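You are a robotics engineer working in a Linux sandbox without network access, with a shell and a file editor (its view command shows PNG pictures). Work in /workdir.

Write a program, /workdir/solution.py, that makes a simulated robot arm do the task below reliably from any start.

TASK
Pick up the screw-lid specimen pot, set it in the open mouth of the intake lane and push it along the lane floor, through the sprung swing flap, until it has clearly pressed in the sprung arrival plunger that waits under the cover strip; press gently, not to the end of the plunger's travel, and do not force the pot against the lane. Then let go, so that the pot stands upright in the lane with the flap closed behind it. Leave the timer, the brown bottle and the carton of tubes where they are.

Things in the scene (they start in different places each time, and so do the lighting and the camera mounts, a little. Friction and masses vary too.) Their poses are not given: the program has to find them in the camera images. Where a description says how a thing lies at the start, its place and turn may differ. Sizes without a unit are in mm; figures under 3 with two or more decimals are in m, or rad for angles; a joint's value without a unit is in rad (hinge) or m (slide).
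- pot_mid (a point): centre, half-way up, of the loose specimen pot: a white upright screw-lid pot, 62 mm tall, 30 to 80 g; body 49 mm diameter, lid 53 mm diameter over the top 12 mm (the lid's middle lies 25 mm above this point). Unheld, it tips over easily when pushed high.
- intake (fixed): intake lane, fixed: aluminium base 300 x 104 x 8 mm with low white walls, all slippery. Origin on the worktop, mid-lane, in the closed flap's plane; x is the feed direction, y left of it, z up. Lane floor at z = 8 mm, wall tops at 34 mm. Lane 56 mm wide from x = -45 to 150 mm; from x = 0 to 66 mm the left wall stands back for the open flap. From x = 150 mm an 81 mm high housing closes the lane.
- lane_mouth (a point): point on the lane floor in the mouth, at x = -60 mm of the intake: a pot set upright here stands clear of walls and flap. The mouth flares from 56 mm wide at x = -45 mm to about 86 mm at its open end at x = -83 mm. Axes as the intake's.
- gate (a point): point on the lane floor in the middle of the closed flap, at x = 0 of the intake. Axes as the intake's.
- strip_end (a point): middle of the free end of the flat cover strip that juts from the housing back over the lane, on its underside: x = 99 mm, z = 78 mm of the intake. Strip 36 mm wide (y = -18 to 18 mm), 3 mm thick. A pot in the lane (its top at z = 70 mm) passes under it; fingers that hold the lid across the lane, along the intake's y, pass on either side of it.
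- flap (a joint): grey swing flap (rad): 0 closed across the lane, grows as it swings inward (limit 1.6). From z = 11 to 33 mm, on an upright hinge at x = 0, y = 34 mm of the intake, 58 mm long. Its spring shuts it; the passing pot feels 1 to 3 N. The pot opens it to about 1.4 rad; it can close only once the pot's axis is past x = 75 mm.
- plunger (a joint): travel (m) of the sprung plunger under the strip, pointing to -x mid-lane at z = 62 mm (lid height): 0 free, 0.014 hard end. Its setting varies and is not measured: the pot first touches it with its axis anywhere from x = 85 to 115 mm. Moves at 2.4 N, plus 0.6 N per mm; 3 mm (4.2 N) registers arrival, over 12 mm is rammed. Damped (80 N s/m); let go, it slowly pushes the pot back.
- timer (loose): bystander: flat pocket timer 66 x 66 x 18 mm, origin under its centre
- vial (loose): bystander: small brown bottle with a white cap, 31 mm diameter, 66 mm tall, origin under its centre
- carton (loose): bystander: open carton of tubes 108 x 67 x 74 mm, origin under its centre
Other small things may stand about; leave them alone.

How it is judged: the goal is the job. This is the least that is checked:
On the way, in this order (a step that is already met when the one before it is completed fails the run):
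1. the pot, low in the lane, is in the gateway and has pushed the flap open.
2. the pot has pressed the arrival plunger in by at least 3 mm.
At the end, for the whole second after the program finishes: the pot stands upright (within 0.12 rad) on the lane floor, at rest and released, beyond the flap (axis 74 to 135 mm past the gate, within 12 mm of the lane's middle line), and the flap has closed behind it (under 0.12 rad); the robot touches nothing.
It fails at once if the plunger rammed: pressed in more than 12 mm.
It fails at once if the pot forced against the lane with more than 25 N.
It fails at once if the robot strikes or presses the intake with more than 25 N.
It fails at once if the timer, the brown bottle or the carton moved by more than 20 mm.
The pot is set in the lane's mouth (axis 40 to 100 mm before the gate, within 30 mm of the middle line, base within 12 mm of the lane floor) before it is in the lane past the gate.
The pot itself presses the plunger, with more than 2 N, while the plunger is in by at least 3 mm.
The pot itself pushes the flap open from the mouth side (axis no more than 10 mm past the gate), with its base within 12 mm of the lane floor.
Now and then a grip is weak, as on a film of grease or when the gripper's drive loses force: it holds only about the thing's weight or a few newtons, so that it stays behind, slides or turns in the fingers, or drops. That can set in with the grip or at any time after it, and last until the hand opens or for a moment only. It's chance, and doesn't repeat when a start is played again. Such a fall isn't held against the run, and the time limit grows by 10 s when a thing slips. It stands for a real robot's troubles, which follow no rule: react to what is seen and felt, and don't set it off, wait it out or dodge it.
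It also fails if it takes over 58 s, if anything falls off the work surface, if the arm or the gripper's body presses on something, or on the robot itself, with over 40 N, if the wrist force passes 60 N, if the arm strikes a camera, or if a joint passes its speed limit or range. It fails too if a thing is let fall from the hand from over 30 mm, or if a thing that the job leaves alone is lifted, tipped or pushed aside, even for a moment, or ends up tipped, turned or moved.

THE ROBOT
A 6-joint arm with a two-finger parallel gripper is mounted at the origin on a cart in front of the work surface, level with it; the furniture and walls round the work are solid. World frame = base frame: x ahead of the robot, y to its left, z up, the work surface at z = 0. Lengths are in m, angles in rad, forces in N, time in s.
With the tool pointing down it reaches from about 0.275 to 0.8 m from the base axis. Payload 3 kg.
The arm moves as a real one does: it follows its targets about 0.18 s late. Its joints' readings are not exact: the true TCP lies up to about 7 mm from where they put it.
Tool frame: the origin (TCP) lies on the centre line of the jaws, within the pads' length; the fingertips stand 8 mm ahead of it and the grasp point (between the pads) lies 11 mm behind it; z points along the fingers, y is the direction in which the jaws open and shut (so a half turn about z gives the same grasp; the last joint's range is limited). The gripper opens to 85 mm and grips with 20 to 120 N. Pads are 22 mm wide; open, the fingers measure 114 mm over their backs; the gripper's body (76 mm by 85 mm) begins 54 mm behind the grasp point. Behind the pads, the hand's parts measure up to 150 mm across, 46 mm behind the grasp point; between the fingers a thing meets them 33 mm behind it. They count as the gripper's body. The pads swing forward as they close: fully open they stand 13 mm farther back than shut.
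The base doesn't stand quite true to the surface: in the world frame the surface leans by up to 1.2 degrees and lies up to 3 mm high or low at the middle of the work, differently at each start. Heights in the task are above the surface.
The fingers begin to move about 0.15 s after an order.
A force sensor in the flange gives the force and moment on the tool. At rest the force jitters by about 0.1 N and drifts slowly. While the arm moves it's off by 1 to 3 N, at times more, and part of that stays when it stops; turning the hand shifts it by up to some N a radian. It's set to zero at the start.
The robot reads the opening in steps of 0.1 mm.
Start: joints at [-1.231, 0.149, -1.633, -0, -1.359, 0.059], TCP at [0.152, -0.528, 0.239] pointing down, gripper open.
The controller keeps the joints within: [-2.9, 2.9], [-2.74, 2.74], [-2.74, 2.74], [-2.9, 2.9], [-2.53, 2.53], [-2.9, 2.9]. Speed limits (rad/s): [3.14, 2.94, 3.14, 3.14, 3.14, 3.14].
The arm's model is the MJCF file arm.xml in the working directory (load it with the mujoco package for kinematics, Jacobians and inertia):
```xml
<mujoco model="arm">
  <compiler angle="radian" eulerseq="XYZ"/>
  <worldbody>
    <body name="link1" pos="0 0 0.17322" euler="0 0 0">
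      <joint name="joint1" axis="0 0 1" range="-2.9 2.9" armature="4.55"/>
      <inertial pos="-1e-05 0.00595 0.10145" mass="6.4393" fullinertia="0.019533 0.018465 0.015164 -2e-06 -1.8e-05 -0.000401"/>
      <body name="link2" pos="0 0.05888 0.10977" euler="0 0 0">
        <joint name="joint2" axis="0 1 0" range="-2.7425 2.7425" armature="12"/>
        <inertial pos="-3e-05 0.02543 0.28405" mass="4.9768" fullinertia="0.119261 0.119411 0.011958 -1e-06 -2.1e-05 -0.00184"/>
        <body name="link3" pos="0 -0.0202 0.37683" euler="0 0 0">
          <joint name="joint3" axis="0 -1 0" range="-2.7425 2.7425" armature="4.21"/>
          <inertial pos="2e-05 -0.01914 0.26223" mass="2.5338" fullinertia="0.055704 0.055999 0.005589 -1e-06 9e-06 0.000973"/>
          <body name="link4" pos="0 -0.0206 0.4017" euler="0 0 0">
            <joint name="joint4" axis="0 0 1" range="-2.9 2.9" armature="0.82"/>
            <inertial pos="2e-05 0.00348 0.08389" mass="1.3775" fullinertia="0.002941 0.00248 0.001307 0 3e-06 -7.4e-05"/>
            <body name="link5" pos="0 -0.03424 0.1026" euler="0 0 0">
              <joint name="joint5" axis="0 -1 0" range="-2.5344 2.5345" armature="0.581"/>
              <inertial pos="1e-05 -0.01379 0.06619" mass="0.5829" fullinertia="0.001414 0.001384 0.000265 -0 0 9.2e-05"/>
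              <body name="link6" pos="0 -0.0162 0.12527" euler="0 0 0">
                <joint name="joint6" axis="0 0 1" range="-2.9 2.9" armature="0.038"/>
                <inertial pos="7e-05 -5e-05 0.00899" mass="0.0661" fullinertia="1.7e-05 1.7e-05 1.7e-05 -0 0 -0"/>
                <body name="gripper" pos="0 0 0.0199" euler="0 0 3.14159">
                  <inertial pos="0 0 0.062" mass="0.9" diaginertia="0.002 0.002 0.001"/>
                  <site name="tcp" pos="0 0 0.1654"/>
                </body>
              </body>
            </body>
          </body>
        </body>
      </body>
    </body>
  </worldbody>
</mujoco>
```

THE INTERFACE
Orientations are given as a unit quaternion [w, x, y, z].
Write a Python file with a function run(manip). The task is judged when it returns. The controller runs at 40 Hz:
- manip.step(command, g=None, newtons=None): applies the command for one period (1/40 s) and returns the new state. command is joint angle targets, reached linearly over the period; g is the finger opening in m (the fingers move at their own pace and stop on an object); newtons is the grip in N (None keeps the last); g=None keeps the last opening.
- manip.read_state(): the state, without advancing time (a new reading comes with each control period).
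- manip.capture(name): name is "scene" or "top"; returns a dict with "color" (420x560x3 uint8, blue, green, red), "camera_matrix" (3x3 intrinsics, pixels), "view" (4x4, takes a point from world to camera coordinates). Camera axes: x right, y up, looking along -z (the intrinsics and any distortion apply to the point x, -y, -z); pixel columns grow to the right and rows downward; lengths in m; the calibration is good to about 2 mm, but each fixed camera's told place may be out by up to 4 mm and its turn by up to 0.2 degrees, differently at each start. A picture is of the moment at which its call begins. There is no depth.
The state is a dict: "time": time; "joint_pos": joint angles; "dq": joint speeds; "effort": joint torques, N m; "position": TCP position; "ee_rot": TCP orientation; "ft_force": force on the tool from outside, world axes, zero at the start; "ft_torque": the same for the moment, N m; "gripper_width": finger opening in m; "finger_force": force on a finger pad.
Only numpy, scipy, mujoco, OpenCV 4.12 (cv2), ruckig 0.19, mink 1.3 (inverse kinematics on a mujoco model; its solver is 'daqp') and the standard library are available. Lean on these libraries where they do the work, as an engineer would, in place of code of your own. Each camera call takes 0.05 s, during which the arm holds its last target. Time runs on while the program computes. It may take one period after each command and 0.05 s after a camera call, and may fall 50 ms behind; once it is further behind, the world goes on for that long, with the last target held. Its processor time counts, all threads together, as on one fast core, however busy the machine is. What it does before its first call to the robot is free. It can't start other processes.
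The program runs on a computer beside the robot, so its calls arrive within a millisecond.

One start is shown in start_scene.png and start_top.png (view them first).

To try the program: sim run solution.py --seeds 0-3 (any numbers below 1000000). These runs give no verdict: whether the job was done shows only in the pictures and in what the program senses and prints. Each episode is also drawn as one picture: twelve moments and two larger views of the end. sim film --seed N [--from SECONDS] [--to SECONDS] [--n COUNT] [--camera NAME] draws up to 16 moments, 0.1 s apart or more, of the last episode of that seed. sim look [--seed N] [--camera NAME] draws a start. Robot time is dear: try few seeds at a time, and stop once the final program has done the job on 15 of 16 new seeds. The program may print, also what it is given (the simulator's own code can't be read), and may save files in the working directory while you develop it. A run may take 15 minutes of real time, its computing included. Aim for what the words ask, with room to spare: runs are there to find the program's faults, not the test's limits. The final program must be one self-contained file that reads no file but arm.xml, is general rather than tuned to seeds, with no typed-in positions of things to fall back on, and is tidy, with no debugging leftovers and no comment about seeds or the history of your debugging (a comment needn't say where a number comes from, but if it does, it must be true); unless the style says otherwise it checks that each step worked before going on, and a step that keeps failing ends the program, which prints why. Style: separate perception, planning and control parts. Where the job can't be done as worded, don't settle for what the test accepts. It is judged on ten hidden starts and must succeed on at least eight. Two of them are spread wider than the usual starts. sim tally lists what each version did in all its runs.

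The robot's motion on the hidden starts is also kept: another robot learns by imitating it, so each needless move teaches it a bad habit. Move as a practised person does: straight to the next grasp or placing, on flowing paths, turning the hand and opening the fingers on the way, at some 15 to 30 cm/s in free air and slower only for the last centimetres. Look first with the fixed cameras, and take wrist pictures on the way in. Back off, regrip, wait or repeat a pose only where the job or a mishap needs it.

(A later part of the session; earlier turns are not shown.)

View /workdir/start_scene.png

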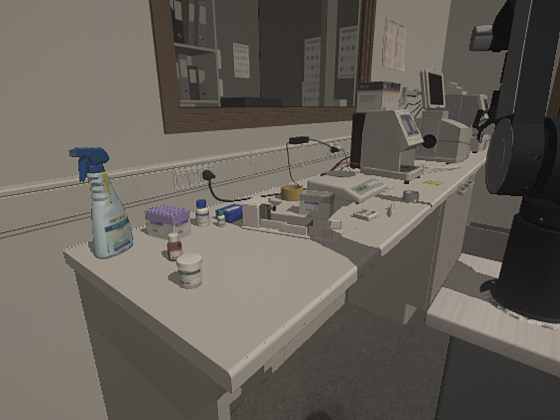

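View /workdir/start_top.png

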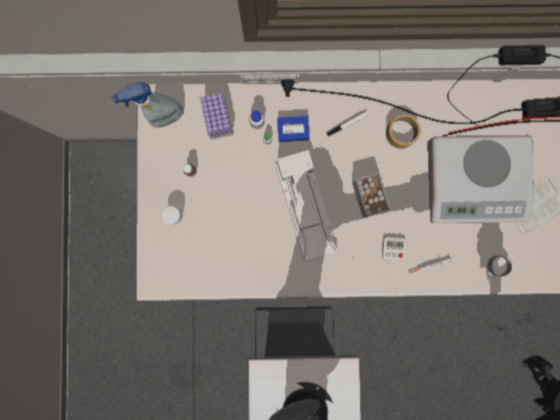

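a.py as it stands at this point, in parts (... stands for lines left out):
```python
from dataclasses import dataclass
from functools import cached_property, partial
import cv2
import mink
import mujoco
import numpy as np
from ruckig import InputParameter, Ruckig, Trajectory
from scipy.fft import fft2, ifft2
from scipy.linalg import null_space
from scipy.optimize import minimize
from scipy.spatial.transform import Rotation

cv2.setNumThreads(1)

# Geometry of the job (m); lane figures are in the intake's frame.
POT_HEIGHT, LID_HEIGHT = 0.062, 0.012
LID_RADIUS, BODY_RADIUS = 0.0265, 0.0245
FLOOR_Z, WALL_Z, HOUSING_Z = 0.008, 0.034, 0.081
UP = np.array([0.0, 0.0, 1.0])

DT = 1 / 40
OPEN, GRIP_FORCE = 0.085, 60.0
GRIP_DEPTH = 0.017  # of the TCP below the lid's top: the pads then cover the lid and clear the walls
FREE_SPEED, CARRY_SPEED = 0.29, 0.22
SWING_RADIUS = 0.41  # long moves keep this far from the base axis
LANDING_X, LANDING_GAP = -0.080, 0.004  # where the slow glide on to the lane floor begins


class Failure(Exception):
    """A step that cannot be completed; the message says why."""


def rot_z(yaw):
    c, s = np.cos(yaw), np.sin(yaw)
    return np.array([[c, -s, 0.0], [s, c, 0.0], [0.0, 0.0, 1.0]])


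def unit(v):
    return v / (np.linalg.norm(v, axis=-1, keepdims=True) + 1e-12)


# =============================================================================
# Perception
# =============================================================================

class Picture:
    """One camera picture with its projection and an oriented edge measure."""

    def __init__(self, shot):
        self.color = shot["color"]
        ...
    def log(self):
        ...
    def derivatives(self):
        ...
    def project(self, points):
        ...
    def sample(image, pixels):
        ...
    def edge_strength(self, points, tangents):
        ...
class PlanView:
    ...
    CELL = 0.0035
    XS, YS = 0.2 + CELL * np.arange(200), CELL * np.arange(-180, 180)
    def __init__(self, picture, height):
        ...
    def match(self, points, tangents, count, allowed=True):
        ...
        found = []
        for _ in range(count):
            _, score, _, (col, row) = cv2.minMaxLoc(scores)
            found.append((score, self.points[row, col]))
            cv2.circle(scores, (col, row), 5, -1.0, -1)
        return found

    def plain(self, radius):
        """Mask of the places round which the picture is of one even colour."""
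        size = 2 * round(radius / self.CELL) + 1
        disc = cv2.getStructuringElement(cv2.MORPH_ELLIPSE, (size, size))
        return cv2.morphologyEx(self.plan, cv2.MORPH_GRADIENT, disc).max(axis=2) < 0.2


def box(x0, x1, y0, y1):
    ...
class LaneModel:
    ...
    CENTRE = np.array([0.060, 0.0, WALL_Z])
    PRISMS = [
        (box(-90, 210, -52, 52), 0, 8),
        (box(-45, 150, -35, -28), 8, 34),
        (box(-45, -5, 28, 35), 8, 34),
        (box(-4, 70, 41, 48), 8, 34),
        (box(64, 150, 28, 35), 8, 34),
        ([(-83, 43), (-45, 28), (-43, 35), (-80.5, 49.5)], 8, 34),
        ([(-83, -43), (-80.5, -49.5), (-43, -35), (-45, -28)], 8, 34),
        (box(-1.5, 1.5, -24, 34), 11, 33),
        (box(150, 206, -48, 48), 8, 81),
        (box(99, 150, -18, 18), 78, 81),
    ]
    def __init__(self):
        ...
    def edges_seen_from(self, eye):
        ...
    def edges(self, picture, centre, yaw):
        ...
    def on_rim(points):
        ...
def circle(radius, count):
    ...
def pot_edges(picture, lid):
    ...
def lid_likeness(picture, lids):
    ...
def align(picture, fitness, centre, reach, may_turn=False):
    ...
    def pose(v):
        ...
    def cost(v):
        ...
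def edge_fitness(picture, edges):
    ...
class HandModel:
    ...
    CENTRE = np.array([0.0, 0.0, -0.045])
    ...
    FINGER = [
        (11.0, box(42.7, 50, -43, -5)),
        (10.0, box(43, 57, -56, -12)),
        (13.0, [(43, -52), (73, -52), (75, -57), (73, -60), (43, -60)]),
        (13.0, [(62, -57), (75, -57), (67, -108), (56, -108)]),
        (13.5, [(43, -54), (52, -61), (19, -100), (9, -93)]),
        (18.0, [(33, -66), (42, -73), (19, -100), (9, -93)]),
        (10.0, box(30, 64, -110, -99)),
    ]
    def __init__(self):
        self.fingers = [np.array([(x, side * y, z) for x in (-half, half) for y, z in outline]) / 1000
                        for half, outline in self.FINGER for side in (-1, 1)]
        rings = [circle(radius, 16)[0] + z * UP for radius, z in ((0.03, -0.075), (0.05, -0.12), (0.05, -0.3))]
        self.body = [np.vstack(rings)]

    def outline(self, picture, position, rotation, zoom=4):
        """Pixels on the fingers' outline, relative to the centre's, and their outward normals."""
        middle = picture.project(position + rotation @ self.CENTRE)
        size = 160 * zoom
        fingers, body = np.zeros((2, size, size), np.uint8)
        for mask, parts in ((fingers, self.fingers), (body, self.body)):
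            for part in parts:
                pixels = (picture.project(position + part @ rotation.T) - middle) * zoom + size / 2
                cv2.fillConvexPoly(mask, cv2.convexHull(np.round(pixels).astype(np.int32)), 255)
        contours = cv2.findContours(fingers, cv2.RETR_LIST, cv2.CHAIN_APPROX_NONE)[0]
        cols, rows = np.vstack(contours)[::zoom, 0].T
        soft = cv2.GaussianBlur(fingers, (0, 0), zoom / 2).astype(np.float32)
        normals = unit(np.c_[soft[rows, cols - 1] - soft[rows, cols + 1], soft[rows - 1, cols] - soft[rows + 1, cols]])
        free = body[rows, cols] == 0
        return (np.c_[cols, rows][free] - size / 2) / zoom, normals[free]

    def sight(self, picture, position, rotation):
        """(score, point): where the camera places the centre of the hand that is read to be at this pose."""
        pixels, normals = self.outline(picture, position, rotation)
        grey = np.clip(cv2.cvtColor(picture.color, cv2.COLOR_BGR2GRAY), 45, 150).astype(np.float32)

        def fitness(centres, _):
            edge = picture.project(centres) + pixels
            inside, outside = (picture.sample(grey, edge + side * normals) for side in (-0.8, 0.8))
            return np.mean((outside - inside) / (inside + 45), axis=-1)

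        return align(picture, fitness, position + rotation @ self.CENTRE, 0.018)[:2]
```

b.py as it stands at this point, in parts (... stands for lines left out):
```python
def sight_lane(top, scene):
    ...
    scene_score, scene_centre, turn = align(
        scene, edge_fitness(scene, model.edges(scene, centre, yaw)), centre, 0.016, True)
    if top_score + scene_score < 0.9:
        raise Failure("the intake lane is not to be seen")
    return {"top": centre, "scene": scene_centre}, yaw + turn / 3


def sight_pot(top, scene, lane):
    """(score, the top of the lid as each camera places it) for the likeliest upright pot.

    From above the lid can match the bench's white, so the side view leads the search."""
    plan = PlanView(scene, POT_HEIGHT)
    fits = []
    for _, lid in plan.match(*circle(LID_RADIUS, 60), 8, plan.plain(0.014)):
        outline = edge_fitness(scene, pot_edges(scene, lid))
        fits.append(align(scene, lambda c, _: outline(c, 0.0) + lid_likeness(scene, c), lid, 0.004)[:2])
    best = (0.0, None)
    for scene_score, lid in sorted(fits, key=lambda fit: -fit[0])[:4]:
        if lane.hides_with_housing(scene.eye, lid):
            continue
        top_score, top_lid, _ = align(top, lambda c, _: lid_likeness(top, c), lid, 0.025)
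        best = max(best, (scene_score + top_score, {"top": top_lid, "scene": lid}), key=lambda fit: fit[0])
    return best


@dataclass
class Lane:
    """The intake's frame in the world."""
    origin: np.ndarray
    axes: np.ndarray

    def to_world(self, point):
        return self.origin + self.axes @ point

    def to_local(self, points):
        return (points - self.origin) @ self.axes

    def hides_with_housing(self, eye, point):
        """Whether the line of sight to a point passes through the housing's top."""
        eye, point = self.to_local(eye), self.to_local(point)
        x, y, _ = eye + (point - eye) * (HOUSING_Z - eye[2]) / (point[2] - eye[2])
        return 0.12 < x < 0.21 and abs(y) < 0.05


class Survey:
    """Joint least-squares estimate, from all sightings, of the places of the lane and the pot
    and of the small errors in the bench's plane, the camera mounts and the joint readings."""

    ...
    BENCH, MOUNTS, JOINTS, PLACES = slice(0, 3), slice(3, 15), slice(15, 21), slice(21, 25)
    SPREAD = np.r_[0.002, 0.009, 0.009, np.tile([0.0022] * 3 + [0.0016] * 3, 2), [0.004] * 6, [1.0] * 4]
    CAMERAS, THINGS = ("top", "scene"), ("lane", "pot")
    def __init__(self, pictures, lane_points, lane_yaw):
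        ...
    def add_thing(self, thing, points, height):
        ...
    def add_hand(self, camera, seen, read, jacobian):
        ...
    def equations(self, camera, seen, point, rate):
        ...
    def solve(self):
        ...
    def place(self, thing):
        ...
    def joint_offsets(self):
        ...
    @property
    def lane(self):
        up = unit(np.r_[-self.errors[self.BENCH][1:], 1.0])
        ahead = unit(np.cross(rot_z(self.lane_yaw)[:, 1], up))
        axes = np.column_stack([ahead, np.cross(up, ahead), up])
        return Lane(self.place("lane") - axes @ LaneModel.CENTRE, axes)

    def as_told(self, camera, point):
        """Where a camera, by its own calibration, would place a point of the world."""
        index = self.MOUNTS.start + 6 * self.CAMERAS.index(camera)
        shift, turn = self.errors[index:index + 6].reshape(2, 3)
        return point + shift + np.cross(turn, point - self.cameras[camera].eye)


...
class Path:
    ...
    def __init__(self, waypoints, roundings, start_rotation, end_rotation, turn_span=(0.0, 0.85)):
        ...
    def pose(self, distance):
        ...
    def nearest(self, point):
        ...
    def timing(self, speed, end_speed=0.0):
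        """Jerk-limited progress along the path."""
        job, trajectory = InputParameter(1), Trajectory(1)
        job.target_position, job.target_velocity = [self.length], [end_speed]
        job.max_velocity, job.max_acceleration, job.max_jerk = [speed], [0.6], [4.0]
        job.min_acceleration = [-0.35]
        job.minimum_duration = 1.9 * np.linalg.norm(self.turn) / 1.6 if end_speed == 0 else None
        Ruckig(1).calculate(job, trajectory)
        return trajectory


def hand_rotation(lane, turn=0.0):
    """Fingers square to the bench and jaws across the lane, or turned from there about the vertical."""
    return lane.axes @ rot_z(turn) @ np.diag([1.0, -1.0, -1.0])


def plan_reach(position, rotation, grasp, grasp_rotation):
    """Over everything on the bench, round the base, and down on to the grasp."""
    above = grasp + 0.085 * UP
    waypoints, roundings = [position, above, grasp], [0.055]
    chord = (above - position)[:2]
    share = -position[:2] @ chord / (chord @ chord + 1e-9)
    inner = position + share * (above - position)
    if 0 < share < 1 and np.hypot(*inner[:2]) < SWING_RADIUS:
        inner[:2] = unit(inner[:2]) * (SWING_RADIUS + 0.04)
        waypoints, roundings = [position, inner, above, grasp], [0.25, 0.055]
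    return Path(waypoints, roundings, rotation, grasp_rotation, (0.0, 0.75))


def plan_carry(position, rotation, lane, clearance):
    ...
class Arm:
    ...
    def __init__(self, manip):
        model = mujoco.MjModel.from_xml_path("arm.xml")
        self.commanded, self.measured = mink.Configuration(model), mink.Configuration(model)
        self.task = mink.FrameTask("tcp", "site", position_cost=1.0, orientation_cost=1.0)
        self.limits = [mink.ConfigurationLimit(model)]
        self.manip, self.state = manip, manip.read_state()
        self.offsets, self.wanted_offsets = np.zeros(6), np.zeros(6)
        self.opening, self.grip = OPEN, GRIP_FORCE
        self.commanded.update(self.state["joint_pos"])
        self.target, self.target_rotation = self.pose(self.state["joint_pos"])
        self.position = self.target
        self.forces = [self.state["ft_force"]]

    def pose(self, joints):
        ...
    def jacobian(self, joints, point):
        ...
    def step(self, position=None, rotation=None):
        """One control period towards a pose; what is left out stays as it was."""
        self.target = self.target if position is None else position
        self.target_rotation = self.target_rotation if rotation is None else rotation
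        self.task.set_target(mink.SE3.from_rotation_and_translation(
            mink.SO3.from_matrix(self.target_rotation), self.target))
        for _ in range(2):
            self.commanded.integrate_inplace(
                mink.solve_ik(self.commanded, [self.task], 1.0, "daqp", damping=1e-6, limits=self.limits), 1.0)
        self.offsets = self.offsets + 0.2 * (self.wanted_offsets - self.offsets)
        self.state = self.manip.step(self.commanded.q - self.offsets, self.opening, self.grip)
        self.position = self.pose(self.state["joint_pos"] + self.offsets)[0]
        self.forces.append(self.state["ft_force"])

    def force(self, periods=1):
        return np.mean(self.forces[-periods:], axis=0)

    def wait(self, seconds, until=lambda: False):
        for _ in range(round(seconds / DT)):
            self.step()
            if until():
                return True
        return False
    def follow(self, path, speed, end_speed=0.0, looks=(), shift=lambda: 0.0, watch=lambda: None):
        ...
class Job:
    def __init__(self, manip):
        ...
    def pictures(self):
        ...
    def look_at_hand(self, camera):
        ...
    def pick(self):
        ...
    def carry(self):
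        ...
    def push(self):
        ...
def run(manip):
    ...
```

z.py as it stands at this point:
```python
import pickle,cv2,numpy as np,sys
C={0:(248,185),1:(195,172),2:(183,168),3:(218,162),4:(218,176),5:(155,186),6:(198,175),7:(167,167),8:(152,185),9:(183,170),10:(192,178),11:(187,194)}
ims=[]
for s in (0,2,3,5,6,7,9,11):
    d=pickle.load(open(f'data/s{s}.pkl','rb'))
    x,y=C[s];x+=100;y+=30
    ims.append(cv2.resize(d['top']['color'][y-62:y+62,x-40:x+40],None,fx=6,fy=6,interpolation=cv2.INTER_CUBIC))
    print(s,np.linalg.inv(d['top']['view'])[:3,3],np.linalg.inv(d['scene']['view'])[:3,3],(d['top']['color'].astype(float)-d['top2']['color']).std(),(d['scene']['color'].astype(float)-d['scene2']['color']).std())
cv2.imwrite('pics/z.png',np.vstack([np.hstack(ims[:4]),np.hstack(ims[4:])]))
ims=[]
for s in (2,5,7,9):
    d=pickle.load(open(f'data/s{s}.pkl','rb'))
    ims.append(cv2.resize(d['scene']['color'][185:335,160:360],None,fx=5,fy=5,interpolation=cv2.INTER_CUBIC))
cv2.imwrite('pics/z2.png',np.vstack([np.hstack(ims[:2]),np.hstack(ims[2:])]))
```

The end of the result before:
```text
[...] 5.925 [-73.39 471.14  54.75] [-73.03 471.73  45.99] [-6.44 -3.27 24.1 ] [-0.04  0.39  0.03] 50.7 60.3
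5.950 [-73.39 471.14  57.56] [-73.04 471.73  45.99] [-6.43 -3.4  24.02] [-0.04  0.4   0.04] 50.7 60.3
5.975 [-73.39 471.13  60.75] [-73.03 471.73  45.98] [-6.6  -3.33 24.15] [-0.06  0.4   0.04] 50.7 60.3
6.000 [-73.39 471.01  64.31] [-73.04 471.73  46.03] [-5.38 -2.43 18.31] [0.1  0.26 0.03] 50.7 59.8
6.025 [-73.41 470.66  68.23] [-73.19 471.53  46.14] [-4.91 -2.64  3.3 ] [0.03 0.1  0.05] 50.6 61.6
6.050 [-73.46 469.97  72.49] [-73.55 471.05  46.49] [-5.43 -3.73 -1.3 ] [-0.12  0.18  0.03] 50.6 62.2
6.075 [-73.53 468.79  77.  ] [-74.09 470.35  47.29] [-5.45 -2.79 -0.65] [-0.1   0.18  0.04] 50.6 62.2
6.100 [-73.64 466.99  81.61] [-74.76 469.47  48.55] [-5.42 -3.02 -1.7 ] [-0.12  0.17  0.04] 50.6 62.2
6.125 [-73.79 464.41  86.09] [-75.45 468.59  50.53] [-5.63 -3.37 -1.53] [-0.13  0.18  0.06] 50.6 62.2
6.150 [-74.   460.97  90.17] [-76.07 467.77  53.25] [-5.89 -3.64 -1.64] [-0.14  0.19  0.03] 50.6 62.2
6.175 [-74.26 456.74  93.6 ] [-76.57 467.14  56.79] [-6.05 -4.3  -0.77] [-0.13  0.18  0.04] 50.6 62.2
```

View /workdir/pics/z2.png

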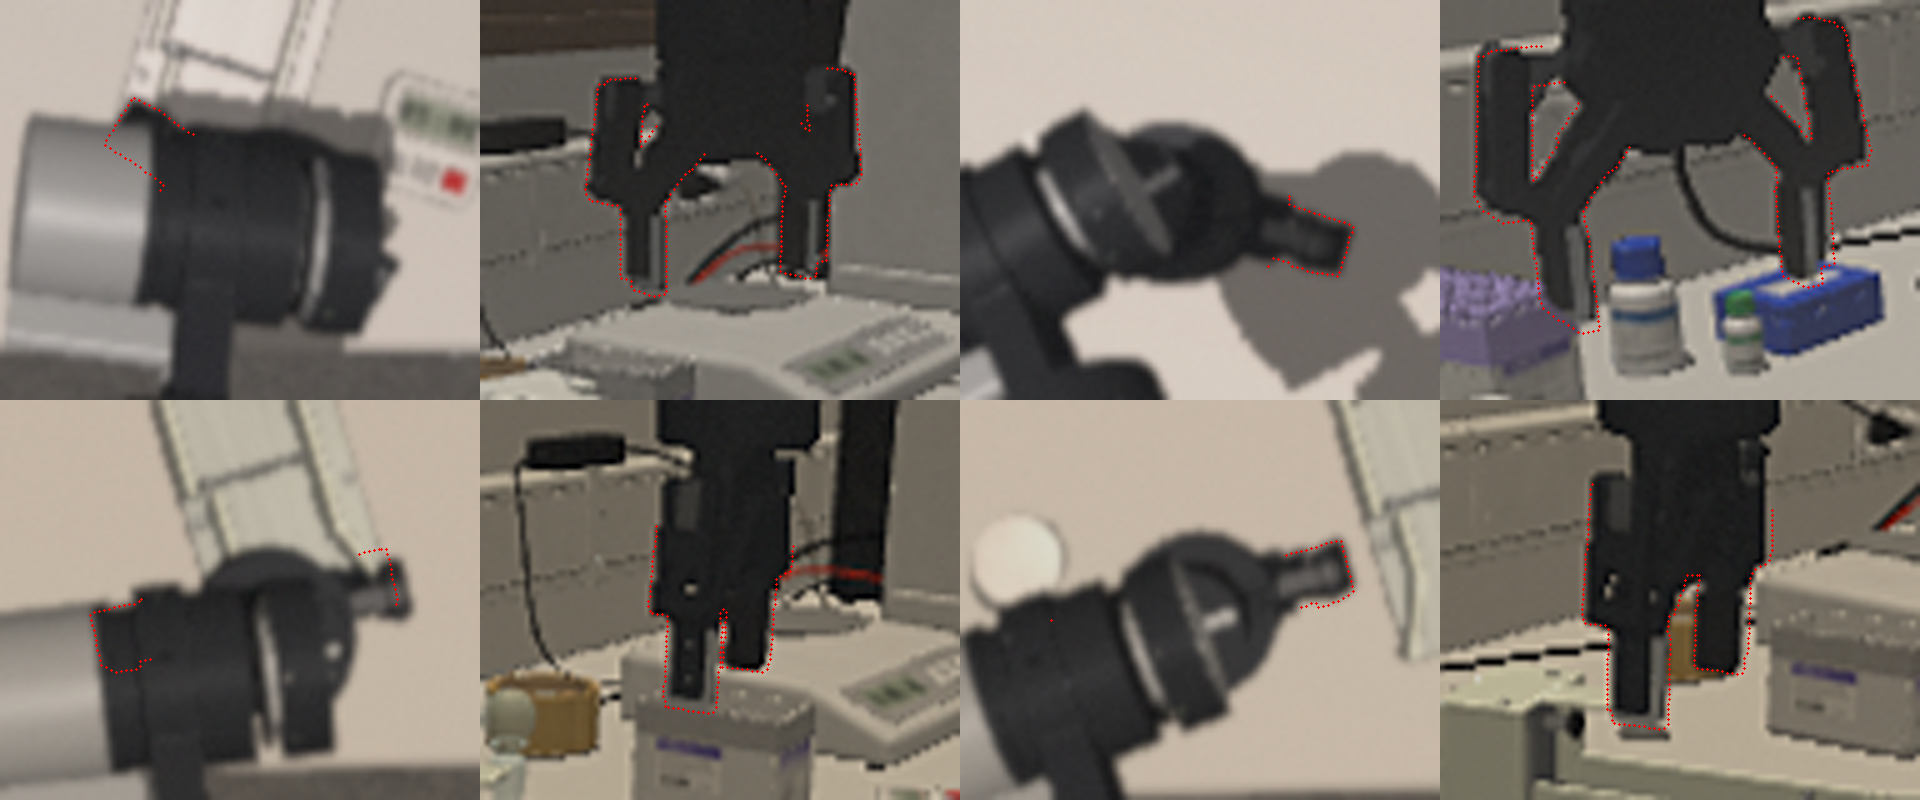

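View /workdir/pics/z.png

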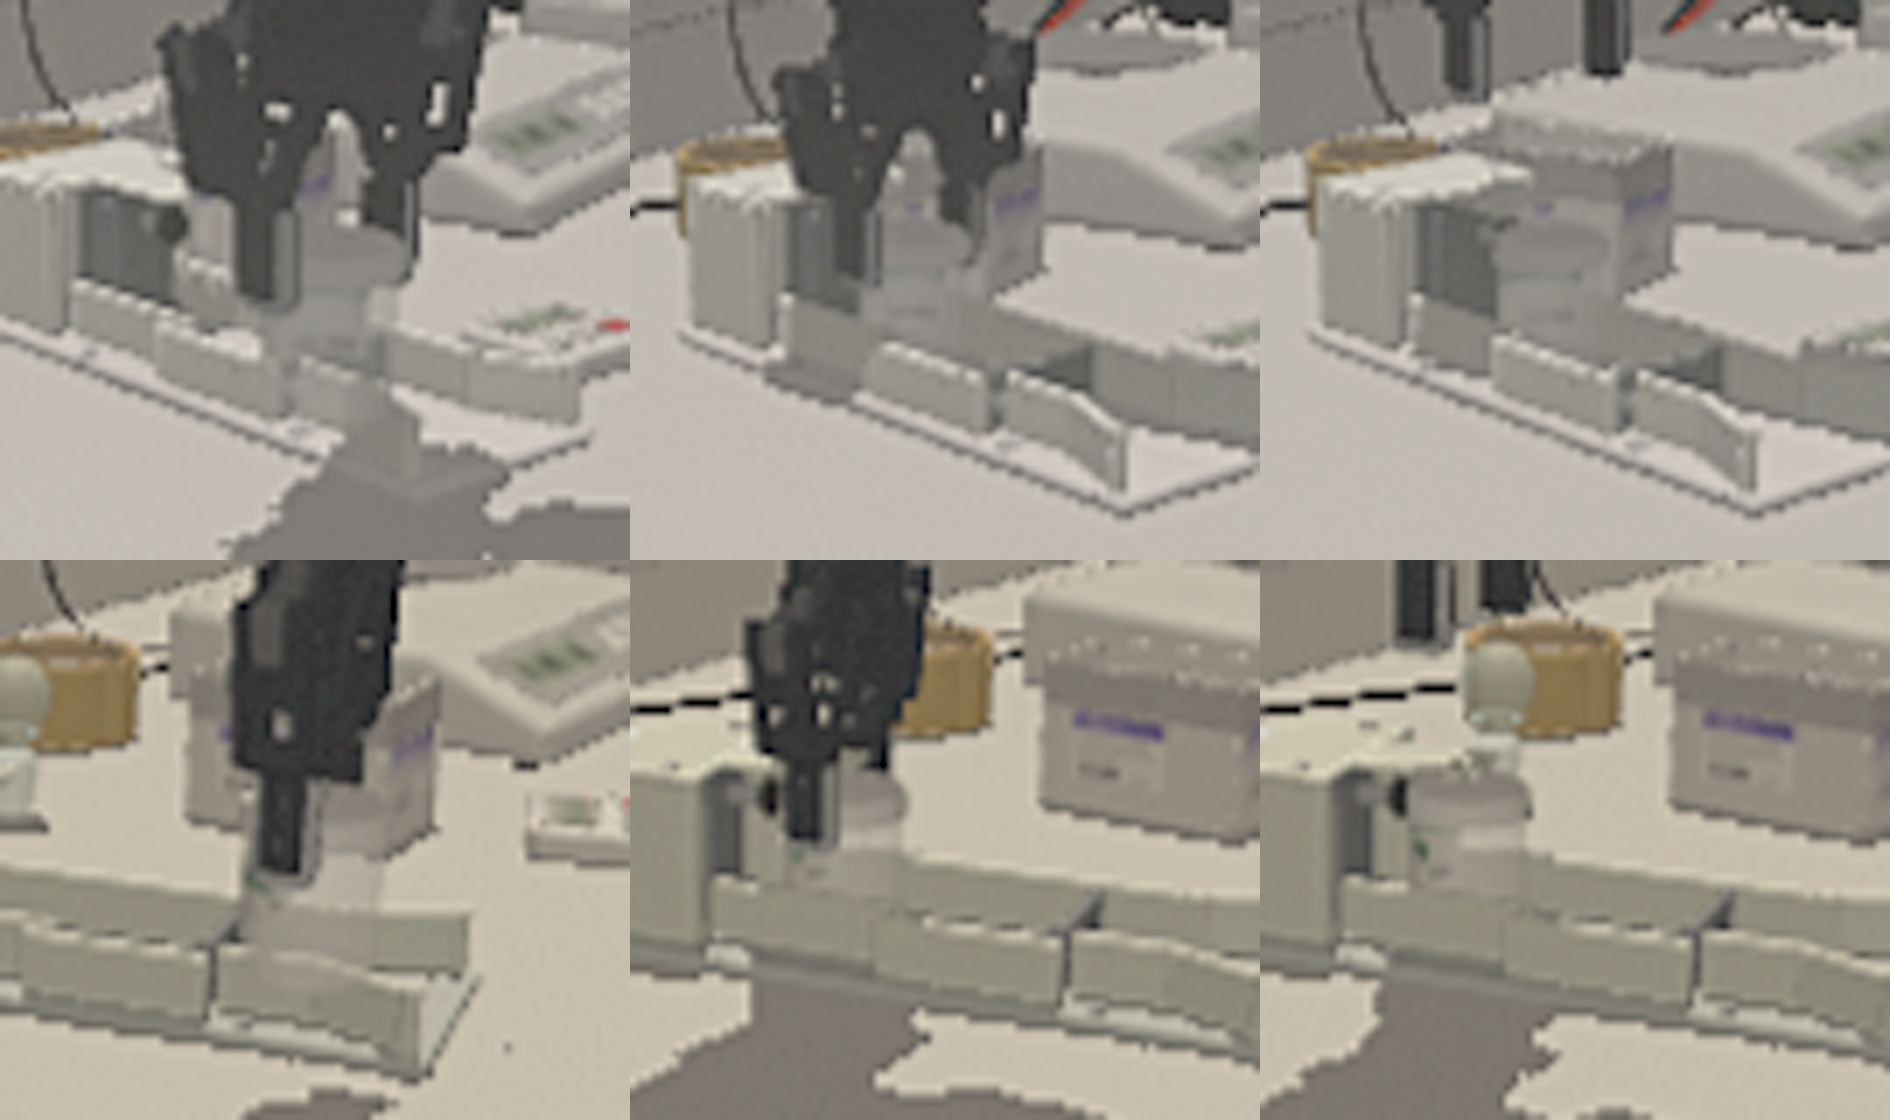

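```bash
cd /workdir; python - <<'E'
a=open('a.py').read(); b=open('b.py').read()
head='''"""Feed the specimen pot through the intake lane's flap until it presses the arrival plunger.

Perception  finds the lane, the pot and the robot's own hand in the two fixed cameras, and
            estimates their places together with the small errors of cameras and joints.
Planning    turns those places into rounded, jerk-limited paths.
Control     follows the paths, guides the pot along the lane by touch, checks each step and
            takes a fresh hold when the grip fails.
"""
'''
a=head+a
a=a.replace("OPEN, GRIP_FORCE = 0.085, 60.0\n","OPEN, AJAR = 0.085, 0.070\nGRIP_FORCE, LEAST_GRIP = 40.0, 20.0\n")
a=a.replace("UP = np.array([0.0, 0.0, 1.0])\n","""FLAP_TOUCH_X, FLAP_CLEAR_X, LAST_TOUCH_X = -0.026, 0.075, 0.115  # of the pot's axis
PLUNGER_PRELOAD, PLUNGER_RATE, PLUNGER_DAMPING = 2.4, 600.0, 80.0
UP = np.array([0.0, 0.0, 1.0])
""")
a=a.replace("LANDING_X, LANDING_GAP =","HELD_Z = FLOOR_Z + POT_HEIGHT - GRIP_DEPTH  # of the TCP, with the held pot on the lane floor\nLANDING_X, LANDING_GAP =")
a=a.replace('''

class Failure(Exception):
    """A step that cannot be completed; the message says why."""
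''','''PRESS_DEPTH = 0.0075  # midway between registering arrival and ramming


class Failure(Exception):
    """The job cannot be completed; the message says why."""


class Mishap(Exception):
    """A step went wrong, and the pot has to be found and gripped afresh."""
''').replace("begins\nPRESS","begins\nPRESS").replace("beginsPRESS","begins\nPRESS")
a=a.replace("        self.body = [np.vstack(rings)]\n","        self.body = np.vstack(rings)\n        self.wrist = np.array([(x, y, z) for z in (270, 350) for x, y in box(-100, 35, -42, 125)]) / 1000\n")
a=a.replace('''        for mask, parts in ((fingers, self.fingers), (body, self.body)):
            for part in parts:
                pixels = (picture.project(position + part @ rotation.T) - middle) * zoom + size / 2
''','''        wrist = self.wrist @ rot_z(np.arctan2(position[1], position[0])).T
        for mask, parts in ((fingers, [part @ rotation.T for part in self.fingers]),
                            (body, [self.body @ rotation.T, wrist])):
            for part in parts:
                pixels = (picture.project(position + part) - middle) * zoom + size / 2
''')
a=a.replace('''        """(score, point): where the camera places the centre of the hand that is read to be at this pose."""
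        pixels, normals = self.outline(picture, position, rotation)
''','''        """Where the camera places the centre of the hand that is read to be at this pose; None if unclear."""
        pixels, normals = self.outline(picture, position, rotation)
        if len(pixels) < 20:
            return None
''').replace("        return align(picture, fitness, position + rotation @ self.CENTRE, 0.018)[:2]\n","        score, centre, _ = align(picture, fitness, position + rotation @ self.CENTRE, 0.018)\n        return centre if score > 0.18 else None\n")
a=a.replace('''    def plain(self, radius):
        """Mask of the places round which the picture is of one even colour."""''','''    def plain(self, radius, tolerance=0.2):
        """Mask of the places round which the picture is of one even colour."""''').replace("max(axis=2) < 0.2","max(axis=2) < tolerance")
open('a.py','w').write(a)

i=b.index('def sight_pot'); j=b.index('@dataclass\nclass Lane')
b=b[:i]+'''def sight_pot(top, scene, lane, within=lambda points: True):
    """The top of the upright pot's lid as each camera places it, or None.

    From above the lid can match the bench's white, so the side view leads the search."""
    plan = PlanView(scene, POT_HEIGHT + FLOOR_Z / 2)
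    allowed = plan.plain(0.012) & within(plan.points) & ~lane.hides_with_housing(scene.eye, plan.points)
    fits = []
    for _, lid in plan.match(*circle(LID_RADIUS, 60), 8, allowed):
        outline = edge_fitness(scene, pot_edges(scene, lid))
        fits.append(align(scene, lambda c, _: outline(c, 0.0) + lid_likeness(scene, c), lid, 0.004)[:2])
    best_score, best = 0.72, None
    for scene_score, lid in sorted(fits, key=lambda fit: -fit[0])[:3]:
        top_score, top_lid, _ = align(top, lambda c, _: lid_likeness(top, c), lid, 0.035)
        print('  pot cand %.2f %.2f'%(scene_score,top_score),(top_lid*1e3).round())  #DBG
        if scene_score + top_score > best_score:
            best_score, best = scene_score + top_score, {"top": top_lid, "scene": lid}
    return best


def sight_obstacles(top, scene, lane, lid, height=0.048):
    """Places (x, y) beside the pot and the lane's low walls where something stands taller than a
    height: both cameras see outlines there, which a shadow or a flat thing does not give."""
    above, aside = PlanView(top, height), PlanView(scene, height)
    points = above.points[~above.plain(0.008, 0.15) & ~aside.plain(0.008, 0.15) & above.in_reach]
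    x, y, _ = lane.to_local(points).T
    sight = unit(np.cross(UP, lid - scene.eye))
    by_pot = (np.abs((points - lid) @ sight) < 0.04) & (np.linalg.norm(points - lid, axis=1) < 0.075)
    by_walls = (x > -0.11) & (x < 0.095) & (np.abs(y) < 0.075)
    return points[~by_pot & ~by_walls, :2]


def flap_is_shut(before, after, lane, survey):
    """Whether the grey flap's face shows in the side view where it did at the start."""
    face = np.array([(0.0, y, z) for y in np.arange(-0.022, 0.0, 0.002) for z in (0.027, 0.030)])
    darkness = []
    for picture in (before, after):
        flap, wall = (picture.sample(picture.log, picture.project(survey.as_told("scene", lane.to_world(points))))
                      for points in (face, face * [0, 0, 1] + face[:, 1:2] * [1, 0, 0] + [-0.02, -0.028, -0.003]))
        darkness.append(wall.mean() - flap.mean())
    print('  flap',np.round(darkness,2))  #DBG
    return darkness[1] > 0.4 * darkness[0]


'''+b[j:]
b=b.replace("return self.origin + self.axes @ point","return self.origin + np.asarray(points) @ self.axes.T").replace("def to_world(self, point)","def to_world(self, points)")
b=b.replace('''    def hides_with_housing(self, eye, point):
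        """Whether the line of sight to a point passes through the housing's top."""
        eye, point = self.to_local(eye), self.to_local(point)
        x, y, _ = eye + (point - eye) * (HOUSING_Z - eye[2]) / (point[2] - eye[2])
        return 0.12 < x < 0.21 and abs(y) < 0.05
''','''    def carries(self, point):
        """Whether a pot with its axis at this point stands on the lane floor."""
        x, y, _ = self.to_local(point)
        return -0.09 < x < 0.15 and abs(y) < 0.03

    def hides_with_housing(self, eye, points):
        """Whether the lines of sight to points pass through the housing's top."""
        eye, points = self.to_local(eye), self.to_local(points)
        hits = eye + (points - eye) * (HOUSING_Z - eye[2]) / (points[..., 2:] - eye[2])
        return (np.abs(hits[..., 0] - 0.17) < 0.045) & (np.abs(hits[..., 1]) < 0.055)
''')
b=b.replace("np.cross(turn, point - self.cameras[camera].eye)","np.cross(turn, points - self.cameras[camera].eye)").replace("def as_told(self, camera, point)","def as_told(self, camera, points)").replace("return point + shift","return points + shift").replace("would place a point of the world","would place points of the world")
i=b.index('def plan_reach'); j=b.index('# =============================================================================\n# Control')
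b=b[:i]+'''def choose_grasp(lane, lid, obstacles):
    """The hand's rotation: jaws across the lane, or the least turn from there that leaves the fingers room."""
    def cost(turn):
        x, y = np.abs((obstacles - lid[:2]) @ hand_rotation(lane, turn)[:2, :2]).T
        return np.sum((x < 0.016) & (y < 0.06)) + 6 * abs(turn)

    turns = [0.0] if lane.carries(lid) else np.radians(np.arange(-75, 76, 15))
    return hand_rotation(lane, min(turns, key=cost))


def plan_reach(position, rotation, grasp, grasp_rotation):
    """Over everything on the bench, round the base, and down on to the grasp."""
    above = grasp + 0.09 * UP
    waypoints, roundings = [position, above, grasp], [0.055]
    chord = (above - position)[:2]
    share = -position[:2] @ chord / (chord @ chord + 1e-9)
    inner = position + share * (above - position)
    if 0.15 < share < 0.85 and np.hypot(*inner[:2]) < SWING_RADIUS - 0.03:
        inner[:2] = unit(inner[:2]) * SWING_RADIUS
        waypoints, roundings = [position, inner, above, grasp], [0.25, 0.055]
    return Path(waypoints, roundings, rotation, grasp_rotation, (0.0, 0.75))


def plan_carry(position, rotation, lane, obstacles, gap):
    """Up, across, and down a slope into the mouth, ending a gap above the lane floor.

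    The pot is carried just over the walls, or higher if something taller is on the way."""
    start, end = lane.to_local(position), np.array([-0.102, 0.0, 0.0])
    route = lane.to_world(np.linspace(start, end, 40))[:, :2]
    crowded = np.sum(cdist(obstacles, route).min(axis=1) < LID_RADIUS + 0.01) > 8
    level = (HOUSING_Z if crowded else WALL_Z) + 0.021 + POT_HEIGHT - GRIP_DEPTH
    waypoints = lane.to_world([start, (*start[:2], level), (*end[:2], level), (LANDING_X, 0.0, HELD_Z + gap)])
    print('  crowded',crowded)  #DBG
    return Path(waypoints, [0.03, 0.035], rotation, hand_rotation(lane), (0.15, 0.8))


def plan_lookout(position, rotation):
    """Straight up, then aside, so that neither the arm nor its shadow covers the place just left."""
    above = position * [1, 1, 0] + max(position[2] + 0.06, 0.17) * UP
    aside = rot_z(-0.5) @ (unit(above * [1, 1, 0]) * 0.38) + 0.2 * UP
    return Path([position, above, aside], [0.05], rotation, rotation)


'''+b[j:]
b=b.replace("        job.minimum_duration = 1.9 * np.linalg.norm(self.turn) / 1.6 if end_speed == 0 else None\n","        job.minimum_duration = 1.2 * np.linalg.norm(self.turn)\n")
b=b[:b.index('class Job')]
b=b.replace('''        self.forces = [self.state["ft_force"]]
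''','''        self.velocity, self.wrenches = np.zeros(3), []
''').replace('''        self.position = self.pose(self.state["joint_pos"] + self.offsets)[0]
        self.forces.append(self.state["ft_force"])

    def force(self, periods=1):
        return np.mean(self.forces[-periods:], axis=0)
''','''        position = self.pose(self.state["joint_pos"] + self.offsets)[0]
        self.position, self.velocity = position, (position - self.position) / DT
        self.wrenches.append([self.state["ft_force"], self.state["ft_torque"]])

    def wrench(self, periods=1):
        """Force and moment on the tool, averaged over the last periods."""
        return np.mean(self.wrenches[-periods:], axis=0)

    def halt(self):
        """Come to rest within the distance that the arm is already bound to cover."""
        self.step(self.position + 0.1 * self.velocity)
''')
open('b.py','w').write(b)
a=open('a.py').read().replace("from scipy.spatial.transform","from scipy.spatial.distance import cdist\nfrom scipy.spatial.transform");open('a.py','w').write(a)
E
cat > c.py <<'E'
class Grip:
    """The fingers' hold on the lid, as their opening and their force tell it."""

    def __init__(self, arm):
        self.arm = arm
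        self.width, self.faltered = 0.0, False

    def close(self):
        """Shut on the lid. The pads swing down as they close, so the hand rises to meet them."""
        arm, top = self.arm, self.arm.target[2] + 0.004
        arm.opening, arm.grip = 0.0, LEAST_GRIP
        for _ in range(round(1.2 / DT)):
            rising = arm.state["gripper_width"] < 0.076 and arm.target[2] < top
            arm.step(arm.target + rising * 0.012 * DT * UP)
            if arm.state["gripper_width"] < 2 * LID_RADIUS - 0.0005:
                break
        arm.grip = GRIP_FORCE
        arm.wait(0.1)
        self.width, self.faltered = arm.state["gripper_width"], False
        if not 0.047 < self.width < 0.056:
            raise Mishap("the fingers did not close on the lid")

    def watch(self):
        """Note a weak or shifting hold, and raise Mishap when the pot has left the fingers."""
        width, force = self.arm.state["gripper_width"], self.arm.state["finger_force"]
        if width < 0.047:
            raise Mishap("the pot slipped out of the fingers")
        self.faltered |= force < 0.6 * LEAST_GRIP or abs(width - self.width) > 0.00045

    def open(self, opening):
        self.arm.opening = opening
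        if not self.arm.wait(1.0, lambda: self.arm.state["gripper_width"] > min(opening - 0.004, 0.07)):
            raise Failure("the fingers do not open")


class Feeder:
    """Guides the held pot along the lane by touch: lightly on the floor, and yielding to the walls."""

    FLOOR_LOAD, SEATED_LOAD, WALL_SLACK, MOST_LOAD = 3.5, 5.5, 3.2, 16.0
    FEED_SPEED, SEEK_SPEED = 0.05, 0.025

    def __init__(self, arm, grip, lane):
        self.arm, self.grip, self.lane = arm, grip, lane
        self.target, self.speed = lane.to_local(arm.target), 0.0
        self.zero = arm.wrench(6)

    @property
    def position(self):
        return self.lane.to_local(self.arm.position)

    def loads(self, periods=1):
        """Forces on the pot: against the feed, to the left, and up from the floor.

        The level ones come from the moments, which are much steadier than the forces in motion;
        the lever arms run from the flange to the lid and to the walls."""
        force, moment = (self.arm.wrench(periods) - self.zero) @ self.lane.axes
        return moment[1] / 0.158 - 0.15 * max(force[2], 0.0), moment[0] / 0.197, force[2]

    def move(self, speed, climb=None, stop_x=np.inf):
        """One period along the lane; without a climb rate, the height follows the floor."""
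        against, left, up = self.loads()
        if np.linalg.norm([against, left, up]) > self.MOST_LOAD + 4 * (climb is not None):
            raise Mishap("the pot is jammed in the lane")
        self.speed += np.clip(speed - self.speed, -0.25 * DT, 0.15 * DT)
        sideways = 0.002 * (left - np.clip(left, -self.WALL_SLACK, self.WALL_SLACK))
        if climb is None:
            climb = 0.0003 * (up - self.FLOOR_LOAD) + 0.001 * max(up - 9.0, 0.0)
        self.target += DT * np.array([self.speed, sideways, climb])
        self.target[0] = min(self.target[0], stop_x)
        self.arm.step(self.lane.to_world(self.target))
        self.grip.watch()

    def seat(self, glide=0.015):
        """Sink until the pot stands firmly on the floor. False if it gives way in the fingers instead."""
        self.speed, touch_z = min(self.speed + glide, glide), HELD_Z - 0.003
        while self.position[2] > touch_z - 0.0025:
            high = self.target[2] > HELD_Z + LANDING_GAP + 0.001
            self.move(glide * np.clip((-0.055 - self.target[0]) / 0.01, 0, 1), -0.008 if high else -0.004)
            up = self.loads()[2]
            if up > 2.0:
                touch_z = max(touch_z, self.position[2])
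            if up > self.SEATED_LOAD:
                self.target[2] = self.position[2] + 0.0002
                print('  seated',(self.position*1e3).round(1),self.arm.state['time'])  #DBG
                return True
        return False

    def regrip(self, x=None):
        """Let the pot stand on the floor, take hold of it again with its axis at x, and seat it."""
        arm = self.arm
        print('  regrip',x,arm.state['time'])  #DBG
        self.grip.open(OPEN)
        self.target = np.array([self.position[0] if x is None else x, self.position[1], HELD_Z - 0.002])
        arm.follow(Path([arm.target, self.lane.to_world(self.target)], [], *[arm.target_rotation] * 2), 0.1)
        arm.wait(0.15)
        self.zero = arm.wrench(6)
        self.grip.close()
        self.target, self.speed = self.lane.to_local(arm.target), 0.0
        if not self.seat(0.0):
            raise Mishap("the pot keeps sliding in the fingers")

    def pass_flap(self):
        """Push until the flap has swung shut behind the pot."""
        pushed = False
        while self.position[0] < FLAP_CLEAR_X + 0.012:
            x = self.position[0]
            self.move(self.FEED_SPEED if x < FLAP_CLEAR_X - 0.015 else self.SEEK_SPEED)
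            against = self.loads(2)[0]
            if x > FLAP_CLEAR_X - 0.015:
                if pushed and against > -0.3:
                    print('  flap clear',x)  #DBG
                    return
                pushed |= against < -0.7
        print('  no flap release')  #DBG

    def press(self):
        """Push on to the plunger, wherever it is set, and hold it in by PRESS_DEPTH."""
        wanted = PLUNGER_PRELOAD + PLUNGER_RATE * PRESS_DEPTH
        touch_x, still = self.position[0], 0
        while still < 8:
            x, against = self.position[0], self.loads()[0]
            if against < 0.9:
                touch_x = x
            spring = against - PLUNGER_DAMPING * max(self.arm.velocity @ self.lane.axes[:, 0], 0.0)
            stop_x = min(x + (wanted - spring) / PLUNGER_RATE, touch_x + PRESS_DEPTH + 0.001, LAST_TOUCH_X + 0.016)
            before = self.target[0]
            self.move(self.SEEK_SPEED, stop_x=max(stop_x, before))
            still = still + 1 if self.target[0] - before < 0.0002 else 0
        depth = (self.loads(4)[0] - PLUNGER_PRELOAD) / PLUNGER_RATE
        print('  touch %.1f travel %.1f depth %.1f'%(touch_x*1e3,(self.position[0]-touch_x)*1e3,depth*1e3))  #DBG
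        return touch_x, depth


class Job:
    def __init__(self, manip):
        self.hand = HandModel()
        self.manip, self.arm = manip, Arm(manip)
        self.grip = Grip(self.arm)
        self.first = self.pictures()
        self.survey = Survey(self.first, *sight_lane(**self.first))
        self.find_pot(self.first)
        self.obstacles = sight_obstacles(**self.first, lane=self.survey.lane, lid=self.survey.place("pot"))

    def pictures(self):
        return {name: Picture(self.manip.capture(name)) for name in Survey.CAMERAS}

    def find_pot(self, pictures, within=lambda points: True):
        lane = self.survey.lane
        points = sight_pot(**pictures, lane=lane, within=within)
        if points is None:
            raise Failure("no upright pot is to be seen")
        self.survey.add_thing("pot", points, POT_HEIGHT + FLOOR_Z * lane.carries(points["top"]))

    def look_at_hand(self, camera):
        joints = self.manip.read_state()["joint_pos"]
        picture = Picture(self.manip.capture(camera))
        position, rotation = self.arm.pose(joints)
        seen, read = self.hand.sight(picture, position, rotation), position + rotation @ HandModel.CENTRE
        print(' ',camera,(read*1e3).round(),None if seen is None else ((seen-read)*1e3).round(1))  #DBG
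        if seen is not None:
            self.survey.add_hand(camera, seen, read, self.arm.jacobian(joints, read))
            self.arm.wanted_offsets = self.survey.joint_offsets

    def pick(self, calibrate):
        arm, survey = self.arm, self.survey
        lid, lane = survey.place("pot"), survey.lane
        path = plan_reach(arm.target, arm.target_rotation, lid - (GRIP_DEPTH + 0.001) * UP, choose_grasp(lane, lid, self.obstacles))
        stations = [(min(path.nearest(lane.origin), path.length - 0.25), "scene"),
                    (path.length - 0.11, "top"), (path.length - 0.10, "scene")] if calibrate else []
        arm.follow(path, FREE_SPEED, shift=lambda: survey.place("pot") - lid,
                   looks=[(distance, partial(self.look_at_hand, camera)) for distance, camera in stations])
        lane=survey.lane; note(O=lane.origin,A=lane.axes,off=survey.joint_offsets)  #DBG
        self.grip.close()

    def feed(self):
        arm, lane = self.arm, self.survey.lane
        path = plan_carry(arm.target, arm.target_rotation, lane, self.obstacles, LANDING_GAP)
        arm.follow(path, CARRY_SPEED, 0.02, watch=self.grip.watch)
        feeder = Feeder(arm, self.grip, lane)
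        print('  seat',feeder.seat(),self.grip.faltered)
        feeder.pass_flap()
        feeder.press()
        self.grip.open(AJAR)
        arm.follow(Path([arm.target, arm.target + 0.08 * UP], [], *[arm.target_rotation] * 2), FREE_SPEED)
        flap_is_shut(self.first['scene'],self.pictures()['scene'],lane,self.survey)
        print('faltered',self.grip.faltered)


def run(manip):
    job=Job(manip); job.pick(True); job.feed()
E
cat a.py b.py c.py > x.py; cat > tob.py <<'E'
import pickle,sys,time
exec(open('x.py').read())
tl=[]
for s in map(int,sys.argv[1:]):
    d=pickle.load(open(f'data/s{s}.pkl','rb'));print(s)
    P={n:Picture(d[n]) for n in ('top','scene')};S=Survey(P,*sight_lane(**P));pt=sight_pot(**P,lane=S.lane);S.add_thing('pot',pt,POT_HEIGHT)
    lid=S.place('pot');ob=sight_obstacles(**P,lane=S.lane,lid=lid)
    R=choose_grasp(S.lane,lid,ob);print('  turn',np.degrees(np.arctan2(R[1,0],R[0,0])-S.lane_yaw).round());plan_carry(lid,R,S.lane,ob,.004)
    flap_is_shut(P['scene'],P['scene'],S.lane,S)
    im=P['top'].color.copy()
    for u,v in P['top'].project(np.c_[ob,np.full(len(ob),.048)]).round().astype(int):
        if 0<=u<560 and 0<=v<420: im[v,u]=(0,0,255)
    tl.append(im[60:330,120:500])
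tl+=[tl[0]*0]*(-len(tl)%4)
cv2.imwrite('pics/z.png',np.vstack([np.hstack(tl[i:i+4]) for i in range(0,len(tl),4)]))
E
python tob.py 0 1 2 3 4 5 6 7 8 9 10 11
```

View /workdir/pics/z.png

```text
0
  pot cand 0.92 0.23 [558. 378.  68.]
  pot cand 0.57 0.09 [ 360. -390.   75.]
  pot cand 0.54 0.14 [ 743. -229.   76.]
  turn 0.0
  crowded False
  flap [0.34 0.34]
1
  pot cand 0.85 0.20 [464. 246.  65.]
  pot cand 0.50 0.09 [ 357. -408.   75.]
  pot cand 0.50 0.12 [ 624. -293.   60.]
  turn 0.0
  crowded False
  flap [0.42 0.42]
2
  pot cand 0.63 0.21 [483. 373.  64.]
  pot cand 0.58 0.10 [672. -73.  55.]
  pot cand 0.55 0.10 [ 555. -253.   76.]
  turn 0.0
  crowded False
  flap [0.53 0.53]
3
  pot cand 0.84 0.22 [422. 357.  62.]
  pot cand 0.53 0.28 [ 795. -286.   74.]
  pot cand 0.52 0.10 [ 358. -392.   74.]
  turn 0.0
  crowded False
  flap [0.3 0.3]
4
  pot cand 0.81 0.17 [485. 403.  66.]
  pot cand 0.56 0.12 [ 684. -260.   70.]
  pot cand 0.44 0.17 [ 642. -138.   78.]
  turn 0.0
  crowded False
  flap [0.3 0.3]
5
  pot cand 1.30 0.18 [426. 276.  67.]
  pot cand 0.66 0.14 [ 357. -404.   85.]
  pot cand 0.46 0.12 [ 722. -247.   76.]
  turn 0.0
  crowded False
  flap [0.41 0.41]
6
  pot cand 0.84 0.13 [541. 221.  66.]
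  pot cand 0.55 0.15 [ 363. -512.   95.]
  pot cand 0.42 0.10 [ 565. -200.   78.]
  turn 0.0
  crowded False
  flap [0.34 0.34]
7
  pot cand 0.91 0.32 [445. 438.  66.]
  pot cand 0.41 0.02 [ 281. -524.   71.]
  pot cand 0.21 0.05 [ 676. -105.   79.]
  turn -0.0
  crowded False
  flap [0.33 0.33]
8
  pot cand 1.09 0.16 [491. 267.  66.]
  pot cand 0.66 0.08 [658. 264.  52.]
  pot cand 0.44 0.09 [ 559. -186.   78.]
  turn 0.0
  crowded False
  flap [0.35 0.35]
9
  pot cand 0.92 0.20 [555. 357.  64.]
  pot cand 0.62 0.03 [570.  -3.  66.]
  pot cand 0.36 0.11 [ 360. -317.   53.]
  turn 0.0
  crowded False
  flap [0.41 0.41]
10
  pot cand 0.90 0.21 [435. 217.  67.]
  pot cand 0.58 0.11 [ 358. -405.   73.]
  pot cand 0.55 0.10 [ 726. -244.   77.]
  turn 0.0
  crowded False
  flap [0.28 0.28]
11
  pot cand 0.60 0.12 [524. -45.  76.]
  pot cand 0.55 0.25 [368. 414.  61.]
  pot cand 0.53 0.12 [ 727. -240.   68.]
  turn 0.0
  crowded False
  flap [0.67 0.67]
```

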